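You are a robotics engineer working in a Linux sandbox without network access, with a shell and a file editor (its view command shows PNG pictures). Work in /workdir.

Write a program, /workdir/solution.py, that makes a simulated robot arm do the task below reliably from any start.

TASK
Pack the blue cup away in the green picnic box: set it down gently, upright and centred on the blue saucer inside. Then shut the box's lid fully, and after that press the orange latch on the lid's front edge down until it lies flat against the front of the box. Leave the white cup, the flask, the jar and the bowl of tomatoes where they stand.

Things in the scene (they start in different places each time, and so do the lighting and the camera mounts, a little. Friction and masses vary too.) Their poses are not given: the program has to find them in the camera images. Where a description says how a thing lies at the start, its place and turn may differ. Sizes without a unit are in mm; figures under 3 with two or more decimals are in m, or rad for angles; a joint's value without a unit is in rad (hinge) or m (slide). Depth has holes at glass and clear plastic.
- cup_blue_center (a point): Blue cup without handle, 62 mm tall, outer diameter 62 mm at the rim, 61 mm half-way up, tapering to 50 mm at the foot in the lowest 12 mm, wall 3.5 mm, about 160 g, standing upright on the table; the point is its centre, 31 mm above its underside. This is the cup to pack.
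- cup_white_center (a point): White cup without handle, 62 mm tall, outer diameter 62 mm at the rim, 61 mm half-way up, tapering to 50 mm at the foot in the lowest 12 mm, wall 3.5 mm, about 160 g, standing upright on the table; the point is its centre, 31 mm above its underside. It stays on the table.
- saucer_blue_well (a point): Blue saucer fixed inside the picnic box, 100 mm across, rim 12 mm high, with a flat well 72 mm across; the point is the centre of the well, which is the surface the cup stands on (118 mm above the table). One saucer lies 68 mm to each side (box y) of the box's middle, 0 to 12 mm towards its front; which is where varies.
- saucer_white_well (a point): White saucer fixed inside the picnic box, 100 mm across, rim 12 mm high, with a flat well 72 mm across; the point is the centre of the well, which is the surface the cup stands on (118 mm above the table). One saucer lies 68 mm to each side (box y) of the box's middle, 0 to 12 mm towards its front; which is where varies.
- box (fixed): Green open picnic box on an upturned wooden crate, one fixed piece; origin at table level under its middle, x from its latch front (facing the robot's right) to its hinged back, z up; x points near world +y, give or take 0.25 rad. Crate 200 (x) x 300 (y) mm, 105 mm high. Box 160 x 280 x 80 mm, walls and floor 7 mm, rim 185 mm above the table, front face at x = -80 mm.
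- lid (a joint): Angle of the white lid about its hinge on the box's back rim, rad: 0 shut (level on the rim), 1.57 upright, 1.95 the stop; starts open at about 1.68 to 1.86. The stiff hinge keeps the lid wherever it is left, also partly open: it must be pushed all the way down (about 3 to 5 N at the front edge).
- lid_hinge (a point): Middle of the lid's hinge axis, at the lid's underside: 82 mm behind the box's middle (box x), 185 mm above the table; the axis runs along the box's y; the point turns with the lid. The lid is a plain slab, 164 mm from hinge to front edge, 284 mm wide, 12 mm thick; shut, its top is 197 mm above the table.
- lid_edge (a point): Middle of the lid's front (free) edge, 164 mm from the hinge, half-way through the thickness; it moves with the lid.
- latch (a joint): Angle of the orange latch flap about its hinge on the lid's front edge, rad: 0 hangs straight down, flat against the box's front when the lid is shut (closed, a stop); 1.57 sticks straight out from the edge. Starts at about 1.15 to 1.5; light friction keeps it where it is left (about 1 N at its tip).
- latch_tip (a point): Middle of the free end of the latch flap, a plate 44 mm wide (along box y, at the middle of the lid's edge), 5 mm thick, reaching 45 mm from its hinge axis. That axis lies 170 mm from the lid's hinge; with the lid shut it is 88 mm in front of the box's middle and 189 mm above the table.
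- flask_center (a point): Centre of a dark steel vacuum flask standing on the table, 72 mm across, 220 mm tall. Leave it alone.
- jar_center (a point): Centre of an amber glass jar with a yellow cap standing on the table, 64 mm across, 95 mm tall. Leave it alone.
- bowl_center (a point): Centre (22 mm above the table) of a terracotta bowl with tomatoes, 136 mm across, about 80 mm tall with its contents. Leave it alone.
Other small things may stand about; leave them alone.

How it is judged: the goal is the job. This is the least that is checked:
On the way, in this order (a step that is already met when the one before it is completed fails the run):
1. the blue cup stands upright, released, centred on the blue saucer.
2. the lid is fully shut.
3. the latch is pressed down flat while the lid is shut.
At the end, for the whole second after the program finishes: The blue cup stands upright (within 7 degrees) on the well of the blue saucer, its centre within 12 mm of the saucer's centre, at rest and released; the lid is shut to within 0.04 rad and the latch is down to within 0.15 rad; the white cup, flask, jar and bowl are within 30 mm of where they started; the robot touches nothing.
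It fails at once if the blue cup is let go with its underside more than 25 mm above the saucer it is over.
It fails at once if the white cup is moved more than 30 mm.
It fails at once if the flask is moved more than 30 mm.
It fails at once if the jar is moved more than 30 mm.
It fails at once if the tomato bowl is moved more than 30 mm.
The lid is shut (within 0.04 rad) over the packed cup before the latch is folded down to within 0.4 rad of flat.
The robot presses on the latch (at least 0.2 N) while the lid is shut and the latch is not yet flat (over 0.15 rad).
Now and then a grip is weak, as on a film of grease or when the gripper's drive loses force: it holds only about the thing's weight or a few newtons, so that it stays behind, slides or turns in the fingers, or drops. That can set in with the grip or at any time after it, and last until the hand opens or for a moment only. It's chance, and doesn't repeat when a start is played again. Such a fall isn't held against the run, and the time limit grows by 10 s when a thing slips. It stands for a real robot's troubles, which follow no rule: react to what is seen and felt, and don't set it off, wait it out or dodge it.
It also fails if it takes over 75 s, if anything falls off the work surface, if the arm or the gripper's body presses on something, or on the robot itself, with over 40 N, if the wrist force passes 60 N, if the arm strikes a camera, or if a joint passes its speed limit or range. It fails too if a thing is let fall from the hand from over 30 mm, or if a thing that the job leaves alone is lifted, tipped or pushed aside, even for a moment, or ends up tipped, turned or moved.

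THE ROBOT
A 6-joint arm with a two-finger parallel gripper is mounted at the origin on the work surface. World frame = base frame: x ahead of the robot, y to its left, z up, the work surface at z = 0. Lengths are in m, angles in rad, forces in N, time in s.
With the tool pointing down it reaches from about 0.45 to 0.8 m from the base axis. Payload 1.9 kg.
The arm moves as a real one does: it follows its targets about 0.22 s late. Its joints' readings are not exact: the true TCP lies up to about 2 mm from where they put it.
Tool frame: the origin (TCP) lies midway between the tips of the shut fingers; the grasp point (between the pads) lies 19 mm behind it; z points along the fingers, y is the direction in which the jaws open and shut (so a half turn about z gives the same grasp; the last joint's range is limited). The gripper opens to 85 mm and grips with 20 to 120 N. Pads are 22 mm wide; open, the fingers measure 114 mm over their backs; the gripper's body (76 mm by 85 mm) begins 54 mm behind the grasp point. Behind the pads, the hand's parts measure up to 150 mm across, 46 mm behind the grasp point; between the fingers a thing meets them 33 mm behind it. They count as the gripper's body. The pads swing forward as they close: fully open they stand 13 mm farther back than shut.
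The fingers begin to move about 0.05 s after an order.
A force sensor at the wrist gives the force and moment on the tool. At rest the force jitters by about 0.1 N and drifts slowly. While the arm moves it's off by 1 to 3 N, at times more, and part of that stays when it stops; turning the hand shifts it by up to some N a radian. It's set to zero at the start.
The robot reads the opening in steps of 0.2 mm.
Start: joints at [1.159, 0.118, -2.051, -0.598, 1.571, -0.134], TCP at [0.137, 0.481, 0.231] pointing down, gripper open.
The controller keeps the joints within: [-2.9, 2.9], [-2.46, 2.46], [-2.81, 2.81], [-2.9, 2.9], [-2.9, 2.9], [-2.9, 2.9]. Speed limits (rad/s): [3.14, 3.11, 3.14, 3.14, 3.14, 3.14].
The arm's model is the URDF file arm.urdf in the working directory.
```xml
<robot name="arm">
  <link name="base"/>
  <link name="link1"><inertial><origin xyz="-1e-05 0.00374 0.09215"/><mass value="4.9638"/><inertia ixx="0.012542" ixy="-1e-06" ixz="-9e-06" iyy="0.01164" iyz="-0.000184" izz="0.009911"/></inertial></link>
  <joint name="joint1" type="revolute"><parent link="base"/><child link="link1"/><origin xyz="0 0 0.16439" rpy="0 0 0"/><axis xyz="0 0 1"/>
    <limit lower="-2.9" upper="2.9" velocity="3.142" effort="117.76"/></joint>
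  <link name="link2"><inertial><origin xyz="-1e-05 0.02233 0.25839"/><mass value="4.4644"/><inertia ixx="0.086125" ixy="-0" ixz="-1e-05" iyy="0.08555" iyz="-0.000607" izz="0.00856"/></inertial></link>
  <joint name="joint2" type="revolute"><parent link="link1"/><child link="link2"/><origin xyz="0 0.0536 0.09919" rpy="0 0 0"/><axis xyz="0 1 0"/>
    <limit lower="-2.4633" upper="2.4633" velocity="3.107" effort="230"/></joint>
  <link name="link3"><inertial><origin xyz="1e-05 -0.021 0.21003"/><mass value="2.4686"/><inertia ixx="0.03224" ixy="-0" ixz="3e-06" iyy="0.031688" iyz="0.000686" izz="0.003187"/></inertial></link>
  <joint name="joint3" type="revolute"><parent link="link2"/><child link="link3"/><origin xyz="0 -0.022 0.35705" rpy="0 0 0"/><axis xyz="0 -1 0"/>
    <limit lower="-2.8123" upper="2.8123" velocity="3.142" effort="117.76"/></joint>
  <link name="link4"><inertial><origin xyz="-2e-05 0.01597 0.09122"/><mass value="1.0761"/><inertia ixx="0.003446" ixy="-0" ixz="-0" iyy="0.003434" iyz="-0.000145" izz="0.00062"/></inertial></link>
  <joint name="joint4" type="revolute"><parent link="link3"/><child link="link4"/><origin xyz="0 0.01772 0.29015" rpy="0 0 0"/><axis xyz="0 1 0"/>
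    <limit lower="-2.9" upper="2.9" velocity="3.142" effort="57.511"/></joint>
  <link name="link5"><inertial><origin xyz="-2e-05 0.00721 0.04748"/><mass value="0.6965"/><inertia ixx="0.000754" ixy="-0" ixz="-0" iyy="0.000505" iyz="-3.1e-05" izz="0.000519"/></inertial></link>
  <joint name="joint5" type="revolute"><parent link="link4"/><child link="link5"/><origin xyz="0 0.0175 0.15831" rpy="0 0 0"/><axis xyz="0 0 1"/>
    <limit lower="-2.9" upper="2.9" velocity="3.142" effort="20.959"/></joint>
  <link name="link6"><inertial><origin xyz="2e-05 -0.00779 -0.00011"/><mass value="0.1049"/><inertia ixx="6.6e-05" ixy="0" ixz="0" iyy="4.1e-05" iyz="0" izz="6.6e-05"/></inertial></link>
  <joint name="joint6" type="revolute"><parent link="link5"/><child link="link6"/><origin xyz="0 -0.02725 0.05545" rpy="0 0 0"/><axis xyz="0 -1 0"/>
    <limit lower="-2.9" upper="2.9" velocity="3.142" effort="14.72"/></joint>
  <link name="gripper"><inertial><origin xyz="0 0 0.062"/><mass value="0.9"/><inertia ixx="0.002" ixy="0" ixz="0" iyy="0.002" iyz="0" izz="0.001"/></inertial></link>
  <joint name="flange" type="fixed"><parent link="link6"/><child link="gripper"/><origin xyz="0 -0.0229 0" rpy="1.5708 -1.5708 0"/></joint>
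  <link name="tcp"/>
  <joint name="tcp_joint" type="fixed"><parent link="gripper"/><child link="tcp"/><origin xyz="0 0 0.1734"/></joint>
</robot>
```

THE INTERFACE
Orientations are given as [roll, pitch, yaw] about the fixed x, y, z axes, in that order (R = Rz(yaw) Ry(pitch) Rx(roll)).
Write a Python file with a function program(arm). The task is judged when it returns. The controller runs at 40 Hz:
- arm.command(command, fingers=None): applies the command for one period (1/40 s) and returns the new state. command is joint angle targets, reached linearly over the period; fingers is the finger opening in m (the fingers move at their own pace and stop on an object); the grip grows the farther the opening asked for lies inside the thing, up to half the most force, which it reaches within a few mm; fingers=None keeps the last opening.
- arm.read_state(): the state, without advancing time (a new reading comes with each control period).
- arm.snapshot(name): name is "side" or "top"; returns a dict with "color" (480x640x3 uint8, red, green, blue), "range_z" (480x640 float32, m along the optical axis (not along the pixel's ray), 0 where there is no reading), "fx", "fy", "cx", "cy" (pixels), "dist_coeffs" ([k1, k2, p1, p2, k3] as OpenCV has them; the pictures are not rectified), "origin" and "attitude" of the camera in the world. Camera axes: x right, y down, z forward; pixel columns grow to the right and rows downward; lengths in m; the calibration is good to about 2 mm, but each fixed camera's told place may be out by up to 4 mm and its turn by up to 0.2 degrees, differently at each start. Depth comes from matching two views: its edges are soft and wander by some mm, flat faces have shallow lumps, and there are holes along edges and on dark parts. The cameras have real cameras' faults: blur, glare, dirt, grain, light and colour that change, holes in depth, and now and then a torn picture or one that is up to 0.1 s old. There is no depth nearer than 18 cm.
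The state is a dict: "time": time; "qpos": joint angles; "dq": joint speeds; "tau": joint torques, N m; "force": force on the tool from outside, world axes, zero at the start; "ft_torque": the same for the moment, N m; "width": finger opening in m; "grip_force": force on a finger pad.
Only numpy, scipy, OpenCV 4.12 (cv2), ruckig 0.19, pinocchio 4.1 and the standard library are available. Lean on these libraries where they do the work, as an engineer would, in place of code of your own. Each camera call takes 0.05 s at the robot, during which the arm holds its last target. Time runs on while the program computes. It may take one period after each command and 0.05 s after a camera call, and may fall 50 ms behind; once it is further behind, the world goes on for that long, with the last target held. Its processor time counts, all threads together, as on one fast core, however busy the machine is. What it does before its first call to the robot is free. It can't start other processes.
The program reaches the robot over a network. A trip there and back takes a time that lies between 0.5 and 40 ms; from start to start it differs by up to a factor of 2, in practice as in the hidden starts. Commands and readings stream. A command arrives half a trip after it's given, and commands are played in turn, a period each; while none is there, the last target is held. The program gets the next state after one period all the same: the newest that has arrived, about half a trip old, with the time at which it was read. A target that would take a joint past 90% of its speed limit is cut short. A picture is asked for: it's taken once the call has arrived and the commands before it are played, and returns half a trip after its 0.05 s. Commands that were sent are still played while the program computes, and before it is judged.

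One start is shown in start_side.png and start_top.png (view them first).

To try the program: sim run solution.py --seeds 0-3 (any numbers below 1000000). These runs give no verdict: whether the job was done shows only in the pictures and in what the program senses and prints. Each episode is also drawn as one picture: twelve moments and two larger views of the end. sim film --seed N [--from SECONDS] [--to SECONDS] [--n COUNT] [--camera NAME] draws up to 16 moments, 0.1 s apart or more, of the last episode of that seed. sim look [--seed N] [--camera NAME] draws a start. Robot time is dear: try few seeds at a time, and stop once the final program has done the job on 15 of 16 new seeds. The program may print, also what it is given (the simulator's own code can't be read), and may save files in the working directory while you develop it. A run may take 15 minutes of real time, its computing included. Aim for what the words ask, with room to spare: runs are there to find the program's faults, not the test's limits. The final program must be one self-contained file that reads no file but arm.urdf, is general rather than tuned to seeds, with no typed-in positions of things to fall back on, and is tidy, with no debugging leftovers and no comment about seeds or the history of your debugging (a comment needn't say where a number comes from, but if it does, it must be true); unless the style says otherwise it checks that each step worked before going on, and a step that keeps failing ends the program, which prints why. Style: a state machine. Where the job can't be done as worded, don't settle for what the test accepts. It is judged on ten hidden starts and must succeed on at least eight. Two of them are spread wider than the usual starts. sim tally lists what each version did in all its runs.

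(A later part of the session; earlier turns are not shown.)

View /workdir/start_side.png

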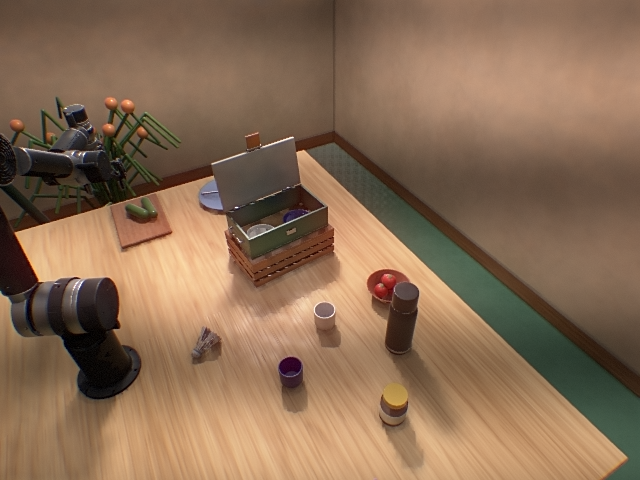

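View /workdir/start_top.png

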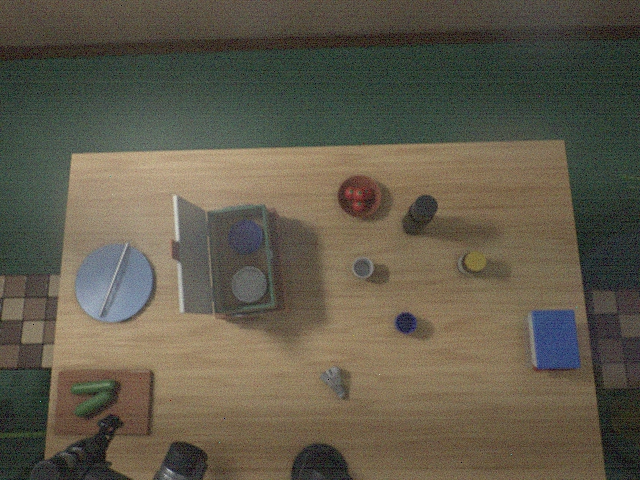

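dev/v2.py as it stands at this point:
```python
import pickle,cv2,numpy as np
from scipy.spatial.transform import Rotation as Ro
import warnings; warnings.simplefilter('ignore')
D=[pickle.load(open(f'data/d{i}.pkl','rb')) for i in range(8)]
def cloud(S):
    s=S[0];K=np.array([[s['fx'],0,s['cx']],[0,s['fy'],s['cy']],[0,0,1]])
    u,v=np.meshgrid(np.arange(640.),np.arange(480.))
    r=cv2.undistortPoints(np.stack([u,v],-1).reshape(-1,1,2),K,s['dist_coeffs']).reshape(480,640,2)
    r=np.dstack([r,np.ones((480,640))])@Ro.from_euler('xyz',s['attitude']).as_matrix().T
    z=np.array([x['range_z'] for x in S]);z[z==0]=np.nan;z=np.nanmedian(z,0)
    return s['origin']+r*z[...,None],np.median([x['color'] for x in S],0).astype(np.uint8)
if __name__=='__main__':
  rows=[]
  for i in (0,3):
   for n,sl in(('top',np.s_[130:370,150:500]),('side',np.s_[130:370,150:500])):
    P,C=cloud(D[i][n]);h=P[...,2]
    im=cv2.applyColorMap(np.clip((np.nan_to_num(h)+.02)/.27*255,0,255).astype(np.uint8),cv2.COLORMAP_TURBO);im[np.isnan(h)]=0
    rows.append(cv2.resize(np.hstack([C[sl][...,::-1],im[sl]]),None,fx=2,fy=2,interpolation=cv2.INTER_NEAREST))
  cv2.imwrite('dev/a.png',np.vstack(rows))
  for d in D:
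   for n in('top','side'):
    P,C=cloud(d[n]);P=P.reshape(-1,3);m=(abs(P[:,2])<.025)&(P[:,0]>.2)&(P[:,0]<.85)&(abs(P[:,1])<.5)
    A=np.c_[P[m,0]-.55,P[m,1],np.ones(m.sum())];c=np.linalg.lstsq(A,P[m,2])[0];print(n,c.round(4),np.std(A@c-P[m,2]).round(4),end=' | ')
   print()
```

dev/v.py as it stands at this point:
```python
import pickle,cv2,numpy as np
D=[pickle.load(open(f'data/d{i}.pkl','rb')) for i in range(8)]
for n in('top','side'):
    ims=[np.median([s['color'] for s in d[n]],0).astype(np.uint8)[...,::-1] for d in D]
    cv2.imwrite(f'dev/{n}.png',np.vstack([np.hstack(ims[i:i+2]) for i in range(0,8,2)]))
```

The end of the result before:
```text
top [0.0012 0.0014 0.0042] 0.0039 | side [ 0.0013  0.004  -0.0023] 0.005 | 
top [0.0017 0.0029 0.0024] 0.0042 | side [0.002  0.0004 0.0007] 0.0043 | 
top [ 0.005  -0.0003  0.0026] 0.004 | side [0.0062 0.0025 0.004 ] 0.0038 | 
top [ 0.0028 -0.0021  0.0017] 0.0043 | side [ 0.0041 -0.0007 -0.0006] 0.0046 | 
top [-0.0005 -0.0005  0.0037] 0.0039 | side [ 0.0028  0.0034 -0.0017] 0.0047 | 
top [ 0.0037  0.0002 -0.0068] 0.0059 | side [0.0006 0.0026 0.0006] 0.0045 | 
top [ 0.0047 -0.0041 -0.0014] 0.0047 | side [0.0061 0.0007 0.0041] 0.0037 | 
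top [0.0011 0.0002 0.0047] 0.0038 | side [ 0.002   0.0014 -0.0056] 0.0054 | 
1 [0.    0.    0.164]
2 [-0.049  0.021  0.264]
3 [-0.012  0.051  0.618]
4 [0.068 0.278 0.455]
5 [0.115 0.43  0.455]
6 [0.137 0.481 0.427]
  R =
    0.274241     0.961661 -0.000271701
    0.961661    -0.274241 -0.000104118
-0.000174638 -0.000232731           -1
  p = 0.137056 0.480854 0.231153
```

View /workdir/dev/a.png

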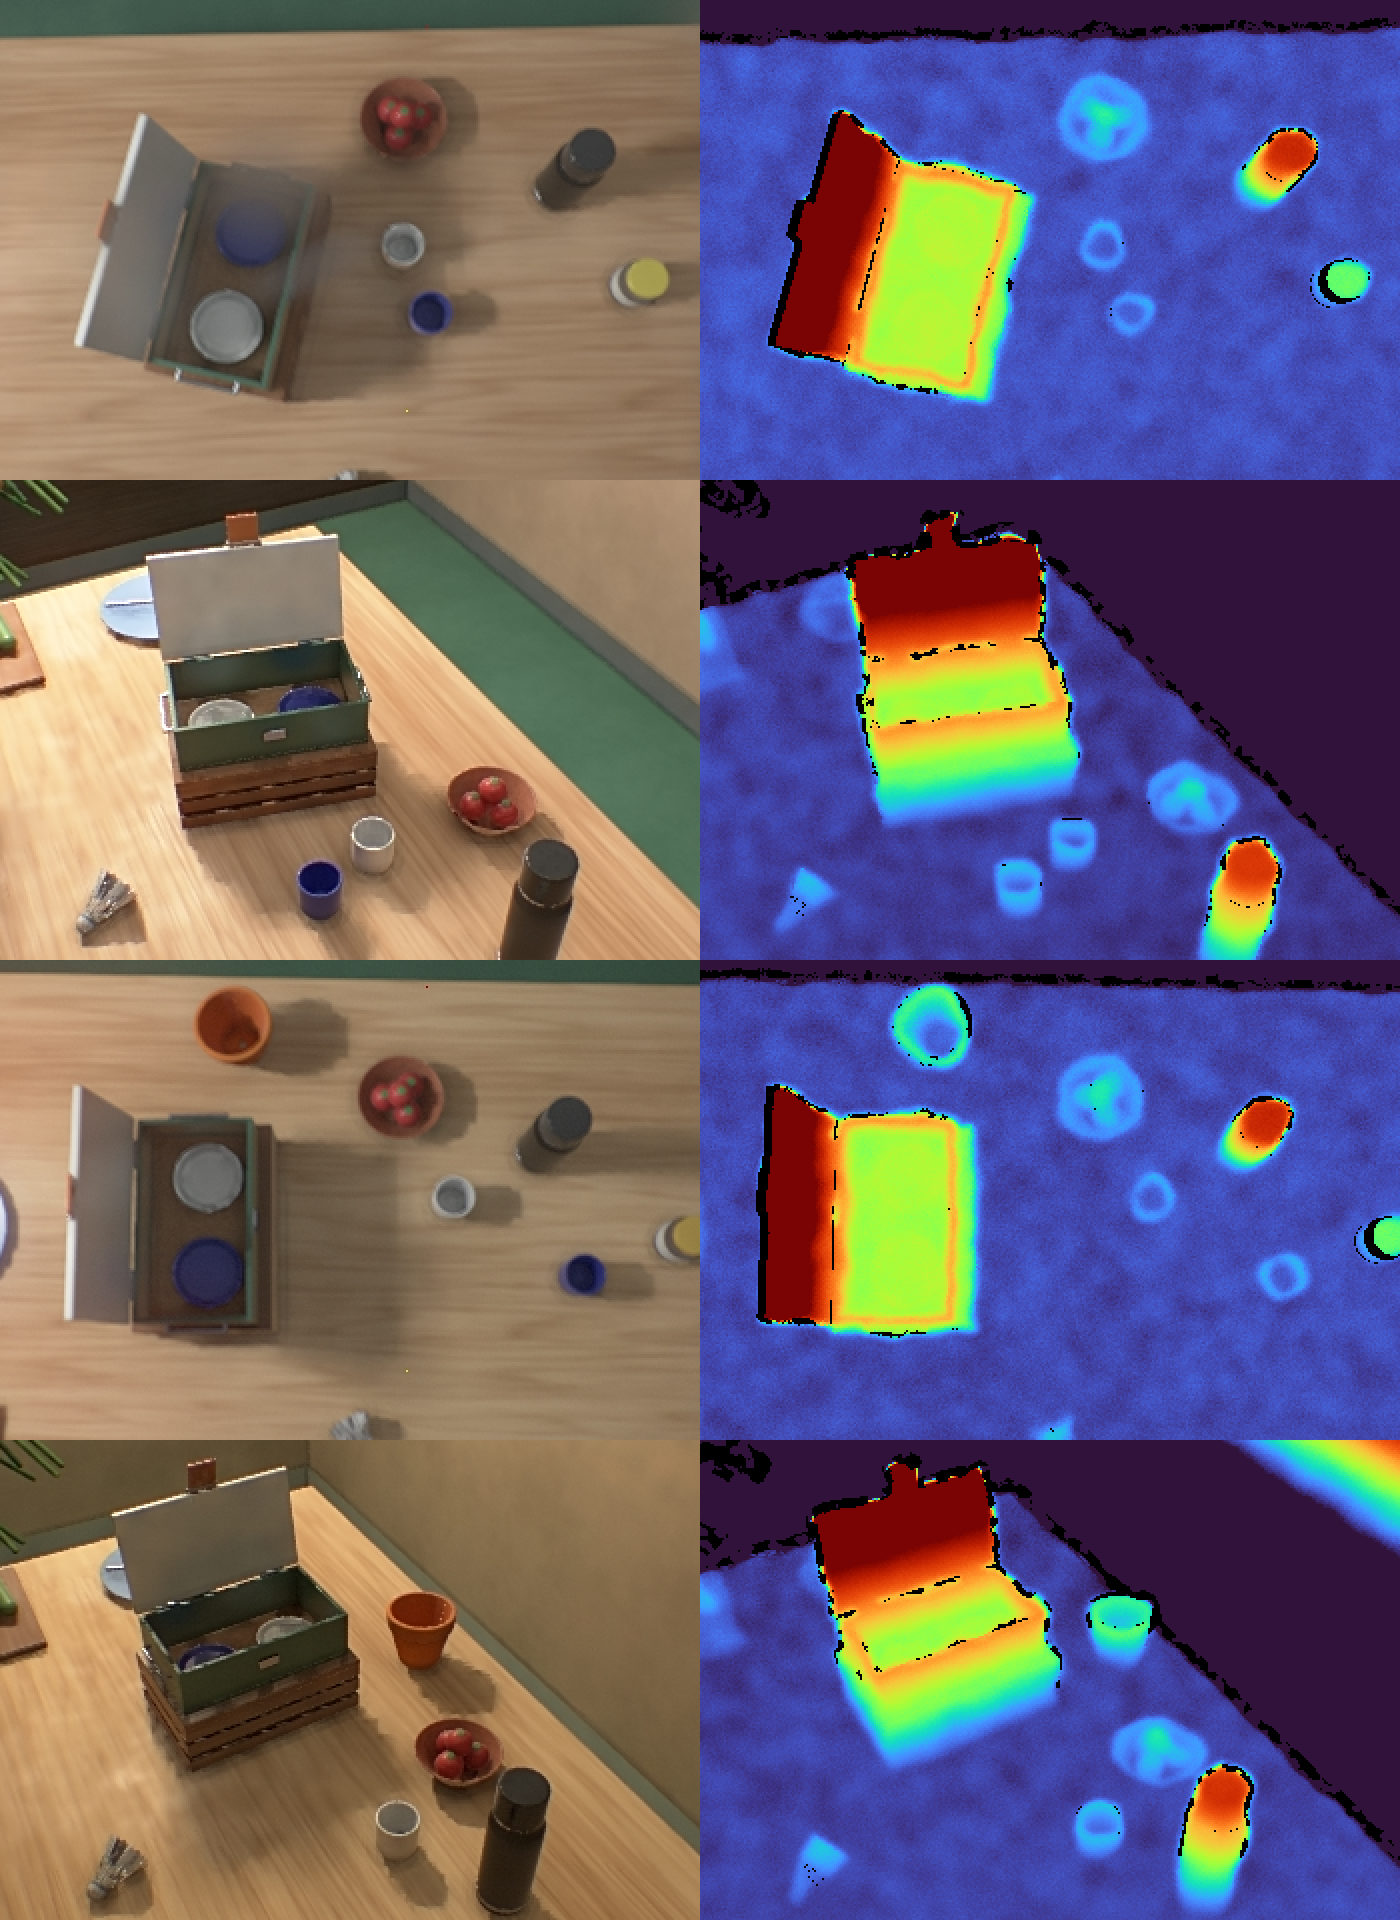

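```bash
cd /workdir; cat > dev/v3.py <<'E'
import sys;sys.path.insert(0,'dev')
from v2 import *
rows=[]
for i in range(8):
  row=[]
  for n in('top','side'):
    P,C=cloud(D[i][n][:3]);c=cv2.GaussianBlur(C.astype(np.float32),(0,0),.7)
    r,g,b=c.transpose(2,0,1)
    s=(b-.5*(r+g))/(b+.5*(r+g)+10)
    o=(r-g)/(r+g+10)
    sl=np.s_[140:400,140:480]
    row+=[C[sl][...,::-1],cv2.applyColorMap(np.clip((s[sl]+.4)/1.*255,0,255).astype(np.uint8),cv2.COLORMAP_TURBO)]
  rows.append(np.hstack(row))
cv2.imwrite('dev/a.png',np.vstack(rows))
E
python3 dev/v3.py
```

View /workdir/dev/a.png

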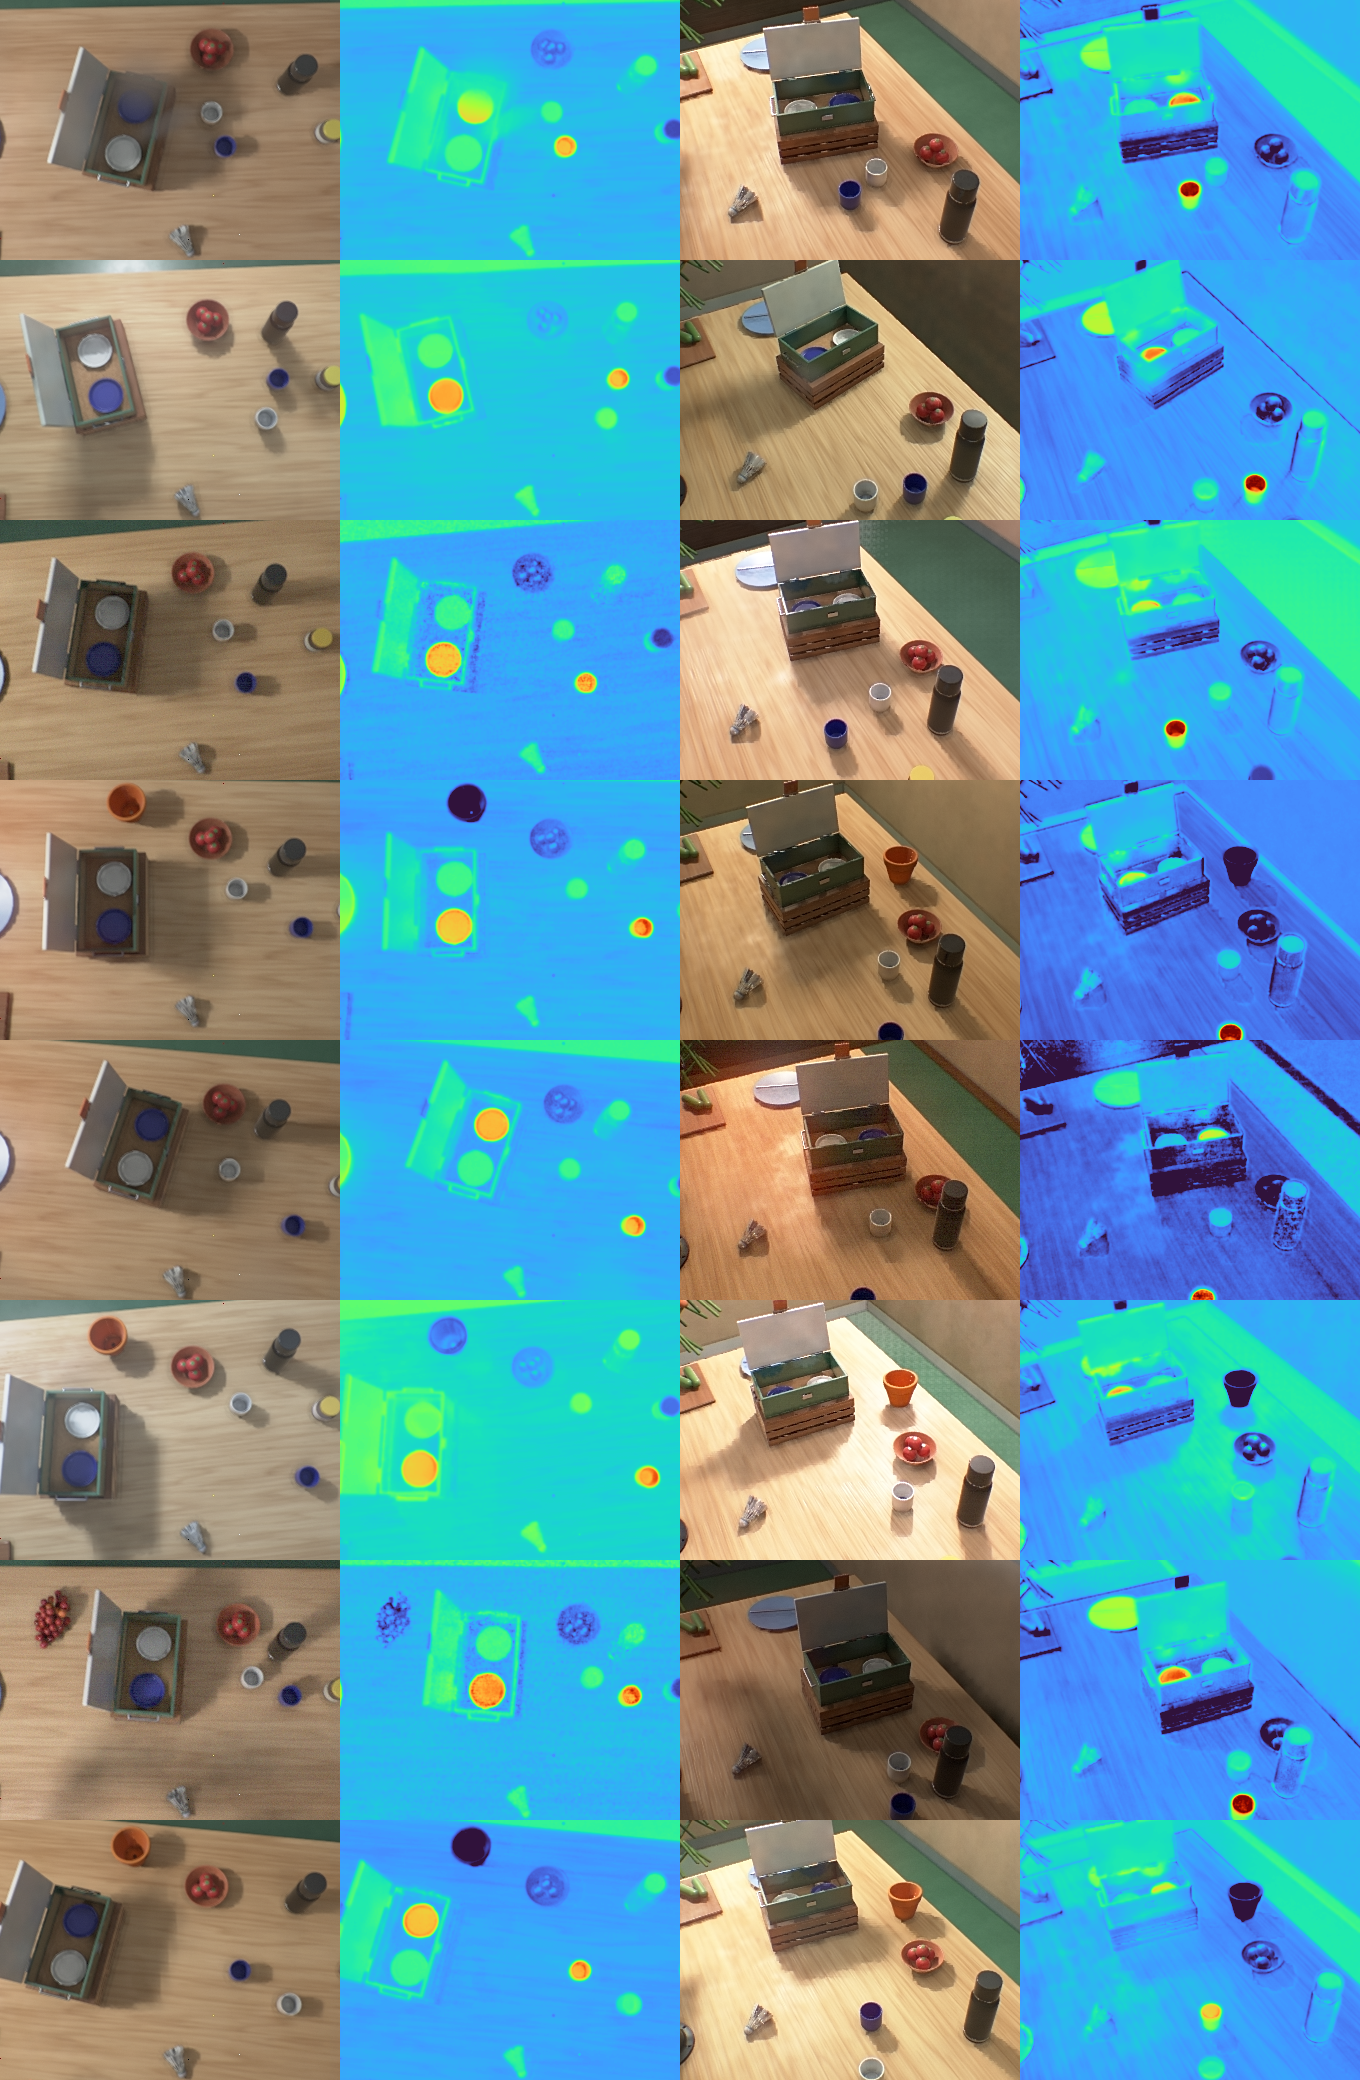

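```bash
cd /workdir; cat > dev/p1.py <<'E'
"""Pack the blue cup in the picnic box, shut the lid and press the latch flat.

The job is a state machine (class Job).  The box is found by fitting its known
shape to the depth of both cameras, the cup and saucer by fitting their outlines
to the colour pictures.  Every contact is made under force guard.
"""
from dataclasses import dataclass

import cv2
import numpy as np
import pinocchio as pin
from scipy import ndimage
from scipy.optimize import least_squares
from scipy.spatial.transform import Rotation, Slerp

cv2.setNumThreads(1)

PERIOD = 1 / 40
UP = np.array([0.0, 0.0, 1.0])

# The things (m).  Box frame: x from latch to hinge, z up, origin on the table.
CUP_HEIGHT, CUP_RADIUS = 0.062, 0.031
CUP_PROFILE = ((-0.031, 0.025), (-0.019, 0.030), (0.031, 0.031))  # (along axis, radius)
SAUCER_RADIUS, SAUCER_RIM_Z, SAUCER_Y, SAUCER_X, WELL_Z = 0.050, 0.124, 0.068, -0.006, 0.118
BOX_HALF, BOX_FLOOR_Z, BOX_RIM_Z = np.array([0.080, 0.140]), 0.112, 0.185
BOX_SOLIDS = np.array([  # (low corner, high corner): crate, floor and four walls
    [[-0.100, -0.150, 0.000], [0.100, 0.150, 0.105]],
    [[-0.080, -0.140, 0.105], [0.080, 0.140, 0.114]],
    [[-0.080, -0.140, 0.105], [-0.073, 0.140, 0.185]],
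    [[0.073, -0.140, 0.105], [0.080, 0.140, 0.185]],
    [[-0.080, -0.140, 0.105], [0.080, -0.133, 0.185]],
    [[-0.080, 0.133, 0.105], [0.080, 0.140, 0.185]]])
LID_HINGE = np.array([0.082, 0.0, 0.185])
LID_LENGTH, LID_HALF_WIDTH, LID_THICKNESS = 0.164, 0.142, 0.012
LID_SOLID = np.array([[-LID_LENGTH, -LID_HALF_WIDTH, 0.0], [0.0, LID_HALF_WIDTH, LID_THICKNESS]])
LATCH_HINGE = np.array([-0.088, 0.0, 0.189])
LATCH_LENGTH, LATCH_HALF_WIDTH, LATCH_THICKNESS = 0.045, 0.022, 0.005


class StepFailed(Exception):
    """A step did not have the result it should have."""


def about_y(angle):
    return Rotation.from_rotvec([0.0, angle, 0.0])


def about_z(angle):
    return Rotation.from_rotvec([0.0, 0.0, angle])


def circle(count):
    angles = np.linspace(0, 2 * np.pi, count, endpoint=False)
    return np.column_stack([np.cos(angles), np.sin(angles)])


# ---------------------------------------------------------------- cameras

class Camera:
    """One fixed camera and the last view taken with it."""

    def __init__(self, arm, name):
        self.arm, self.name = arm, name
        self.rays = None

    def look(self, frames=3):
        """Take a view as the median of some frames, which drops torn pictures."""
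        shots = [self.arm.snapshot(self.name) for _ in range(frames)]
        if self.rays is None:
            self._set_up(shots[0])
        colour = np.sort([shot["color"] for shot in shots], axis=0)[frames // 2]
        self.colour = cv2.GaussianBlur(colour.astype(np.float32), (0, 0), 0.7)
        red, green, blue = cv2.split(self.colour)
        self.blue_excess = blue - (red + green) / 2
        self.blueness = self.blue_excess / (blue + (red + green) / 2 + 10)
        self.depth = np.sort([shot["range_z"] for shot in shots], axis=0)[frames // 2]
        self.depth[self.depth <= 0] = np.nan
        self.depth *= self._table_scale()

    def _set_up(self, shot):
        self.matrix = np.array([[shot["fx"], 0, shot["cx"]], [0, shot["fy"], shot["cy"]], [0, 0, 1]])
        self.distortion = np.asarray(shot["dist_coeffs"], float)
        self.origin = np.array(shot["origin"], float)
        self.axes = Rotation.from_euler("xyz", shot["attitude"]).as_matrix()
        height, width = shot["range_z"].shape
        flat_x, flat_y = cv2.initInverseRectificationMap(
            self.matrix, self.distortion, np.eye(3), np.eye(3), (width, height), cv2.CV_32FC1)
        self.rays = np.dstack([flat_x, flat_y, np.ones_like(flat_x)]) @ self.axes.T.astype(np.float32)

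    def _table_scale(self):
        """The factor on the depth that puts the bare table at z = 0."""
        points = self.points(step=4)
        table = (np.abs(points[:, 2]) < 0.025) & (np.hypot(points[:, 0], points[:, 1]) < 0.8) & (points[:, 0] > 0.3)
        return self.origin[2] / (self.origin[2] - np.median(points[table, 2]))

    def points(self, step=2):
        """World points of the pixels that have a depth."""
        points = self.origin + (self.rays[::step, ::step] * self.depth[::step, ::step, None]).reshape(-1, 3)
        return points[np.isfinite(points[:, 2])]

    def project(self, points):
        local = (np.reshape(points, (-1, 3)) - self.origin) @ self.axes
        return cv2.projectPoints(local, np.zeros(3), np.zeros(3), self.matrix, self.distortion)[0][:, 0]

    def on_level(self, pixel, height):
        """Where a pixel's ray meets the level plane at this height."""
        ray = self.rays[int(round(pixel[1])), int(round(pixel[0]))]
        return self.origin + ray * (height - self.origin[2]) / ray[2]


def sample(image, pixels):
    return ndimage.map_coordinates(image, [pixels[..., 1], pixels[..., 0]], order=1, mode="nearest")


# ---------------------------------------------------------------- box

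@dataclass
class Box:
    x: float
    y: float
    yaw: float
    lid: float

    def to_world(self, points):
        return about_z(self.yaw).apply(points) + [self.x, self.y, 0.0]

    def to_local(self, points):
        return about_z(-self.yaw).apply(np.subtract(points, [self.x, self.y, 0.0]))

    def covers(self, point):
        return bool(np.all(np.abs(self.to_local(point)[:2]) < BOX_HALF))

    def distances(self, points, eye):
        """Distance of each point to the nearest face of box or lid that is turned towards the eye."""
        points, eye = self.to_local(points), self.to_local(eye)
        to_lid = about_y(-self.lid)
        parts = [(solid, points, eye) for solid in BOX_SOLIDS]
        parts.append((LID_SOLID, to_lid.apply(points - LID_HINGE), to_lid.apply(eye - LID_HINGE)))
        nearest = np.full(len(points), np.inf)
        for (low, high), local, viewer in parts:
            outside = (local - np.clip(local, low, high)) ** 2
            total = outside.sum(axis=1)
            for axis, level in enumerate(np.clip(viewer, low, high)):
                if level != viewer[axis]:
                    nearest = np.minimum(nearest, total - outside[:, axis] + (local[:, axis] - level) ** 2)
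        return np.sqrt(np.maximum(nearest, 0.0))


def box_points(camera, box):
    """The camera's points in the space that box and lid can take up."""
    points = camera.points(step=3)
    local = box.to_local(points)
    return points[(np.abs(local[:, 0] - 0.02) < 0.15) & (np.abs(local[:, 1]) < 0.18)
                  & (local[:, 2] > 0.03) & (local[:, 2] < 0.36)]


def find_box(top, side):
    """Find the largest raised area, then fit the shape of box and lid to both depth pictures."""
    cell, corner, size = 0.008, np.array([0.2, -0.7]), (100, 175)
    points = top.points(step=1)
    points = points[(points[:, 2] > 0.09) & (points[:, 2] < 0.19)]
    raised = np.histogram2d(*((points[:, :2] - corner) / cell).T, bins=size, range=[(0, n) for n in size])[0] > 0
    labels, count = ndimage.label(ndimage.binary_opening(ndimage.binary_closing(raised), iterations=2))
    if count == 0:
        raise StepFailed("nothing as high as the box is in view")
    cells = np.argwhere(labels == 1 + np.argmax(np.bincount(labels.ravel())[1:]))
    middle, _, degrees = cv2.minAreaRect(cells.astype(np.float32))
    yaw = np.radians((degrees - 45) % 90 + 45)
    box = Box(*(corner + cell * (np.array(middle) + 0.5)), yaw, 1.77)

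    for scale in (0.012, 0.004):
        clouds = [(box_points(camera, box), camera.origin) for camera in (top, side)]
        fit = least_squares(lambda p: np.concatenate([Box(*p).distances(*cloud) for cloud in clouds]),
                            [box.x, box.y, box.yaw, box.lid], x_scale=[1, 1, 7, 10],
                            loss="cauchy", f_scale=scale, ftol=1e-4, max_nfev=15)
        box = Box(*fit.x)
    if np.median(fit.fun) > 0.006:
        raise StepFailed("the box's shape fits nothing in view")
    return box


# ---------------------------------------------------------------- cup and saucer

def cup_shape(centre, axis=UP):
    """Points on the cup's outer surface; axis points from its foot to its mouth."""
    across = np.linalg.svd([axis])[2][1:]
    ring = circle(48) @ across
    return np.concatenate([centre + along * axis + radius * ring for along, radius in CUP_PROFILE])


def saucer_shape(xy):
    return np.column_stack([xy + SAUCER_RADIUS * circle(64), np.full(64, SAUCER_RIM_Z)])


def fit_outline(cameras, shape, guess):
    """Move the convex point set shape(parameters) until its outline lies on the edge of the blue.

    Returns the parameters and the share of the outline that was found on such an edge.
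    """
    normals = circle(36)

    def outline(camera, parameters):
        pixels = camera.project(shape(parameters))
        return pixels[np.argmax(pixels @ normals.T, axis=0)]

    def extents(parameters):
        return np.concatenate([np.sum(outline(camera, parameters) * normals, axis=1) for camera in cameras])

    parameters = np.array(guess, float)
    for reach in (6.0, 4.0, 2.5):
        steps = np.arange(-reach, reach + 0.01, 0.25)
        drops = []
        for camera in cameras:
            pixels = outline(camera, parameters)[:, None] + steps[:, None] * normals[:, None]
            drops.append(-ndimage.gaussian_filter1d(sample(camera.blue_excess, pixels), 3, order=1, mode="nearest"))
        drops = np.concatenate(drops)
        edges = extents(parameters) + steps[np.argmax(drops, axis=1)]
        # The last unknown is how far blur moves the whole edge outwards.
        fit = least_squares(lambda p: np.append(extents(p[:-1]) + p[-1] - edges, 2 * p[-1]),
                            np.append(parameters, 0.0), x_scale="jac", loss="cauchy", f_scale=0.7,
                            ftol=1e-3, max_nfev=12)
        parameters = fit.x[:-1]
    return parameters, np.mean((np.abs(fit.fun[:-1]) < 1.0) & (drops.max(axis=1) > 0.5))


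def find_saucer(top, box):
    """The world position of the blue saucer's well."""
    places = [box.to_world([SAUCER_X, y, SAUCER_RIM_Z])[:2] for y in (-SAUCER_Y, SAUCER_Y)]

    def blueness(xy):
        disc = np.concatenate([xy + radius * circle(24) for radius in (0.02, 0.03, 0.04)])
        return np.median(sample(top.blueness, top.project(np.column_stack([disc, np.full(len(disc), WELL_Z)]))))

    guess = max(places, key=blueness)
    xy, share = fit_outline([top], saucer_shape, guess)
    if share < 0.5 or np.linalg.norm(xy - guess) > 0.02:
        raise StepFailed("no blue saucer is seen in the box")
    return np.append(xy, WELL_Z)


def blue_spots(top):
    """Pixel centres of the strongly blue spots that are about the size of the cup."""
    spots = []
    smooth = cv2.GaussianBlur(top.blueness, (0, 0), 1.5)
    for level in (0.06, 0.14, 0.22):
        _, _, stats, centres = cv2.connectedComponentsWithStats((smooth > level).astype(np.uint8))
        for area, pixel in zip(stats[1:, cv2.CC_STAT_AREA], centres[1:]):
            if 120 < area < 800 and all(np.linalg.norm(pixel - other) > 6 for other in spots):
                spots.append(pixel)
    return spots
E
cat > dev/t1.py <<'E'
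import sys;sys.path.insert(0,'dev')
from p1 import *
import pickle,time
class A:
    def __init__(s,d):s.d=d;s.i=0
    def snapshot(s,n):s.i+=1;return s.d[n][s.i%5]
rows=[]
for i in range(8):
    a=A(pickle.load(open(f'data/d{i}.pkl','rb')));t=time.process_time()
    top,side=Camera(a,'top'),Camera(a,'side');top.look();side.look();t1=time.process_time()
    if i==0:print(top.project(top.origin+top.rays[100,50]))
    for px in blue_spots(top):
        g=top.on_level(px,.031)[:2]
        sh=lambda p:cup_shape(np.append(p,.031))
        c1,s1=fit_outline([top],sh,g);c2,s2=fit_outline([side],sh,c1)
        print(' cup',c1.round(4),s1,((c2-c1)*1e3).round(1),s2)
        if s1>.7:cup=c1;cs=c2
    top.origin[:2]+=.4*(cs-cup);side.origin[:2]-=.6*(cs-cup);cup=cup+.4*(cs-cup)
    t2=time.process_time()
    b=find_box(top,side);t3=time.process_time();s=find_saucer(top,b)
    print(i,np.round([b.x,b.y,b.yaw,b.lid],3),'saucer',(b.to_local(s)*1e3).round(1),np.diff([t,t1,t2,t3,time.process_time()]).round(2))
    row=[]
    for c in(top,side):
        m=c.project(b.to_world([0,0,.2]))[0].astype(int)-[85,80];im=cv2.resize(c.colour[m[1]:m[1]+160,m[0]:m[0]+170,::-1].clip(0,255).astype(np.uint8),None,fx=3,fy=3,interpolation=cv2.INTER_CUBIC)
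        def dr(P,col):
            for p in (c.project(P)-m+.5)*3-.5:cv2.circle(im,tuple(np.round(p).astype(int)),1,col,-1)
        def rect(x0,x1,y,z):
            k=np.array([[x0,-y,z],[x1,-y,z],[x1,y,z],[x0,y,z],[x0,-y,z]]);return np.concatenate([np.linspace(k[j],k[j+1],12) for j in range(4)])
        dr(b.to_world(rect(-.08,.08,.14,.185)),(0,0,255));dr(b.to_world(rect(-.1,.1,.15,.105)),(0,255,255))
        dr(b.to_world(about_y(b.lid).apply(rect(-.164,0,.142,0))+LID_HINGE),(255,0,255));dr(saucer_shape(s[:2])[::3],(0,255,0))
        row.append(im)
    rows.append(np.hstack(row))
cv2.imwrite('dev/a.png',np.vstack([np.hstack(rows[i:i+2]) for i in range(0,8,2)]))
E
OMP_NUM_THREADS=1 python3 dev/t1.py
```

View /workdir/dev/a.png

```text
[[49.99999473 99.99999821]]
 cup [0.6353 0.0958] 0.2222222222222222 [10.2  9.2] 0.25
 cup [ 0.518  -0.1745] 1.0 [-6.3 -1.7] 1.0
0 [0.561 0.1   1.327 1.795] saucer [ -3.  -67.6 118. ] [0.18 0.05 0.04 0.01]
 cup [ 0.5918 -0.326 ] 1.0 [ -0.  -11.1] 1.0
 cup [0.0393 0.3835] 0.1388888888888889 [ -3.5 -13.4] 0.0
 cup [0.5708 0.209 ] 0.4166666666666667 [ 7.3 24.3] 0.5277777777777778
1 [0.617 0.202 1.803 1.764] saucer [ -7.6  70.5 118. ] [0.15 0.06 0.03 0.01]
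 cup [ 0.4558 -0.2228] 1.0 [-2.   2.9] 1.0
 cup [0.5781 0.2072] 0.3611111111111111 [-12.2   0.7] 0.2777777777777778
2 [0.623 0.174 1.371 1.71 ] saucer [ -5.1  69.2 118. ] [0.15 0.05 0.04 0.01]
 cup [ 0.4999 -0.3803] 1.0 [-1.4  0. ] 1.0
 cup [0.5116 0.172 ] 0.3611111111111111 [ -2.7 -17.7] 0.19444444444444445
3 [0.555 0.181 1.611 1.75 ] saucer [-11.1  71.2 118. ] [0.14 0.04 0.03 0.01]
 cup [ 0.434  -0.3777] 1.0 [ 1.1 -2.1] 0.9722222222222222
 cup [0.7201 0.0714] 0.2777777777777778 [12.4  3.4] 0.08333333333333333
4 [0.621 0.087 1.36  1.76 ] saucer [-12.8 -67.4 118. ] [0.14 0.04 0.03 0.01]
 cup [ 0.3866 -0.3925] 1.0 [ 0.  -2.2] 1.0
 cup [0.0553 0.3859] 0.3055555555555556 [-5.6 -5.3] 0.0
 cup [ 0.0015 -0.0002] 0.1388888888888889 [ 12.2 -11.2] 0.05555555555555555
 cup [0.4823 0.2859] 0.3888888888888889 [ -8.4 -28.4] 0.1111111111111111
5 [0.538 0.258 1.465 1.8  ] saucer [-13.3  67.5 118. ] [0.14 0.08 0.04 0.01]
 cup [ 0.5572 -0.3747] 1.0 [1.8 4. ] 1.0
6 [0.629 0.043 1.505 1.796] saucer [ -0.2  70.  118. ] [0.14 0.02 0.03 0.01]
 cup [ 0.5246 -0.2082] 1.0 [-2.3  3.4] 1.0
 cup [0.6317 0.289 ] 0.3611111111111111 [-2.3  9.6] 0.3333333333333333
7 [0.543 0.276 1.437 1.768] saucer [ -3.2 -66.5 118. ] [0.14 0.05 0.03 0.01]
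```

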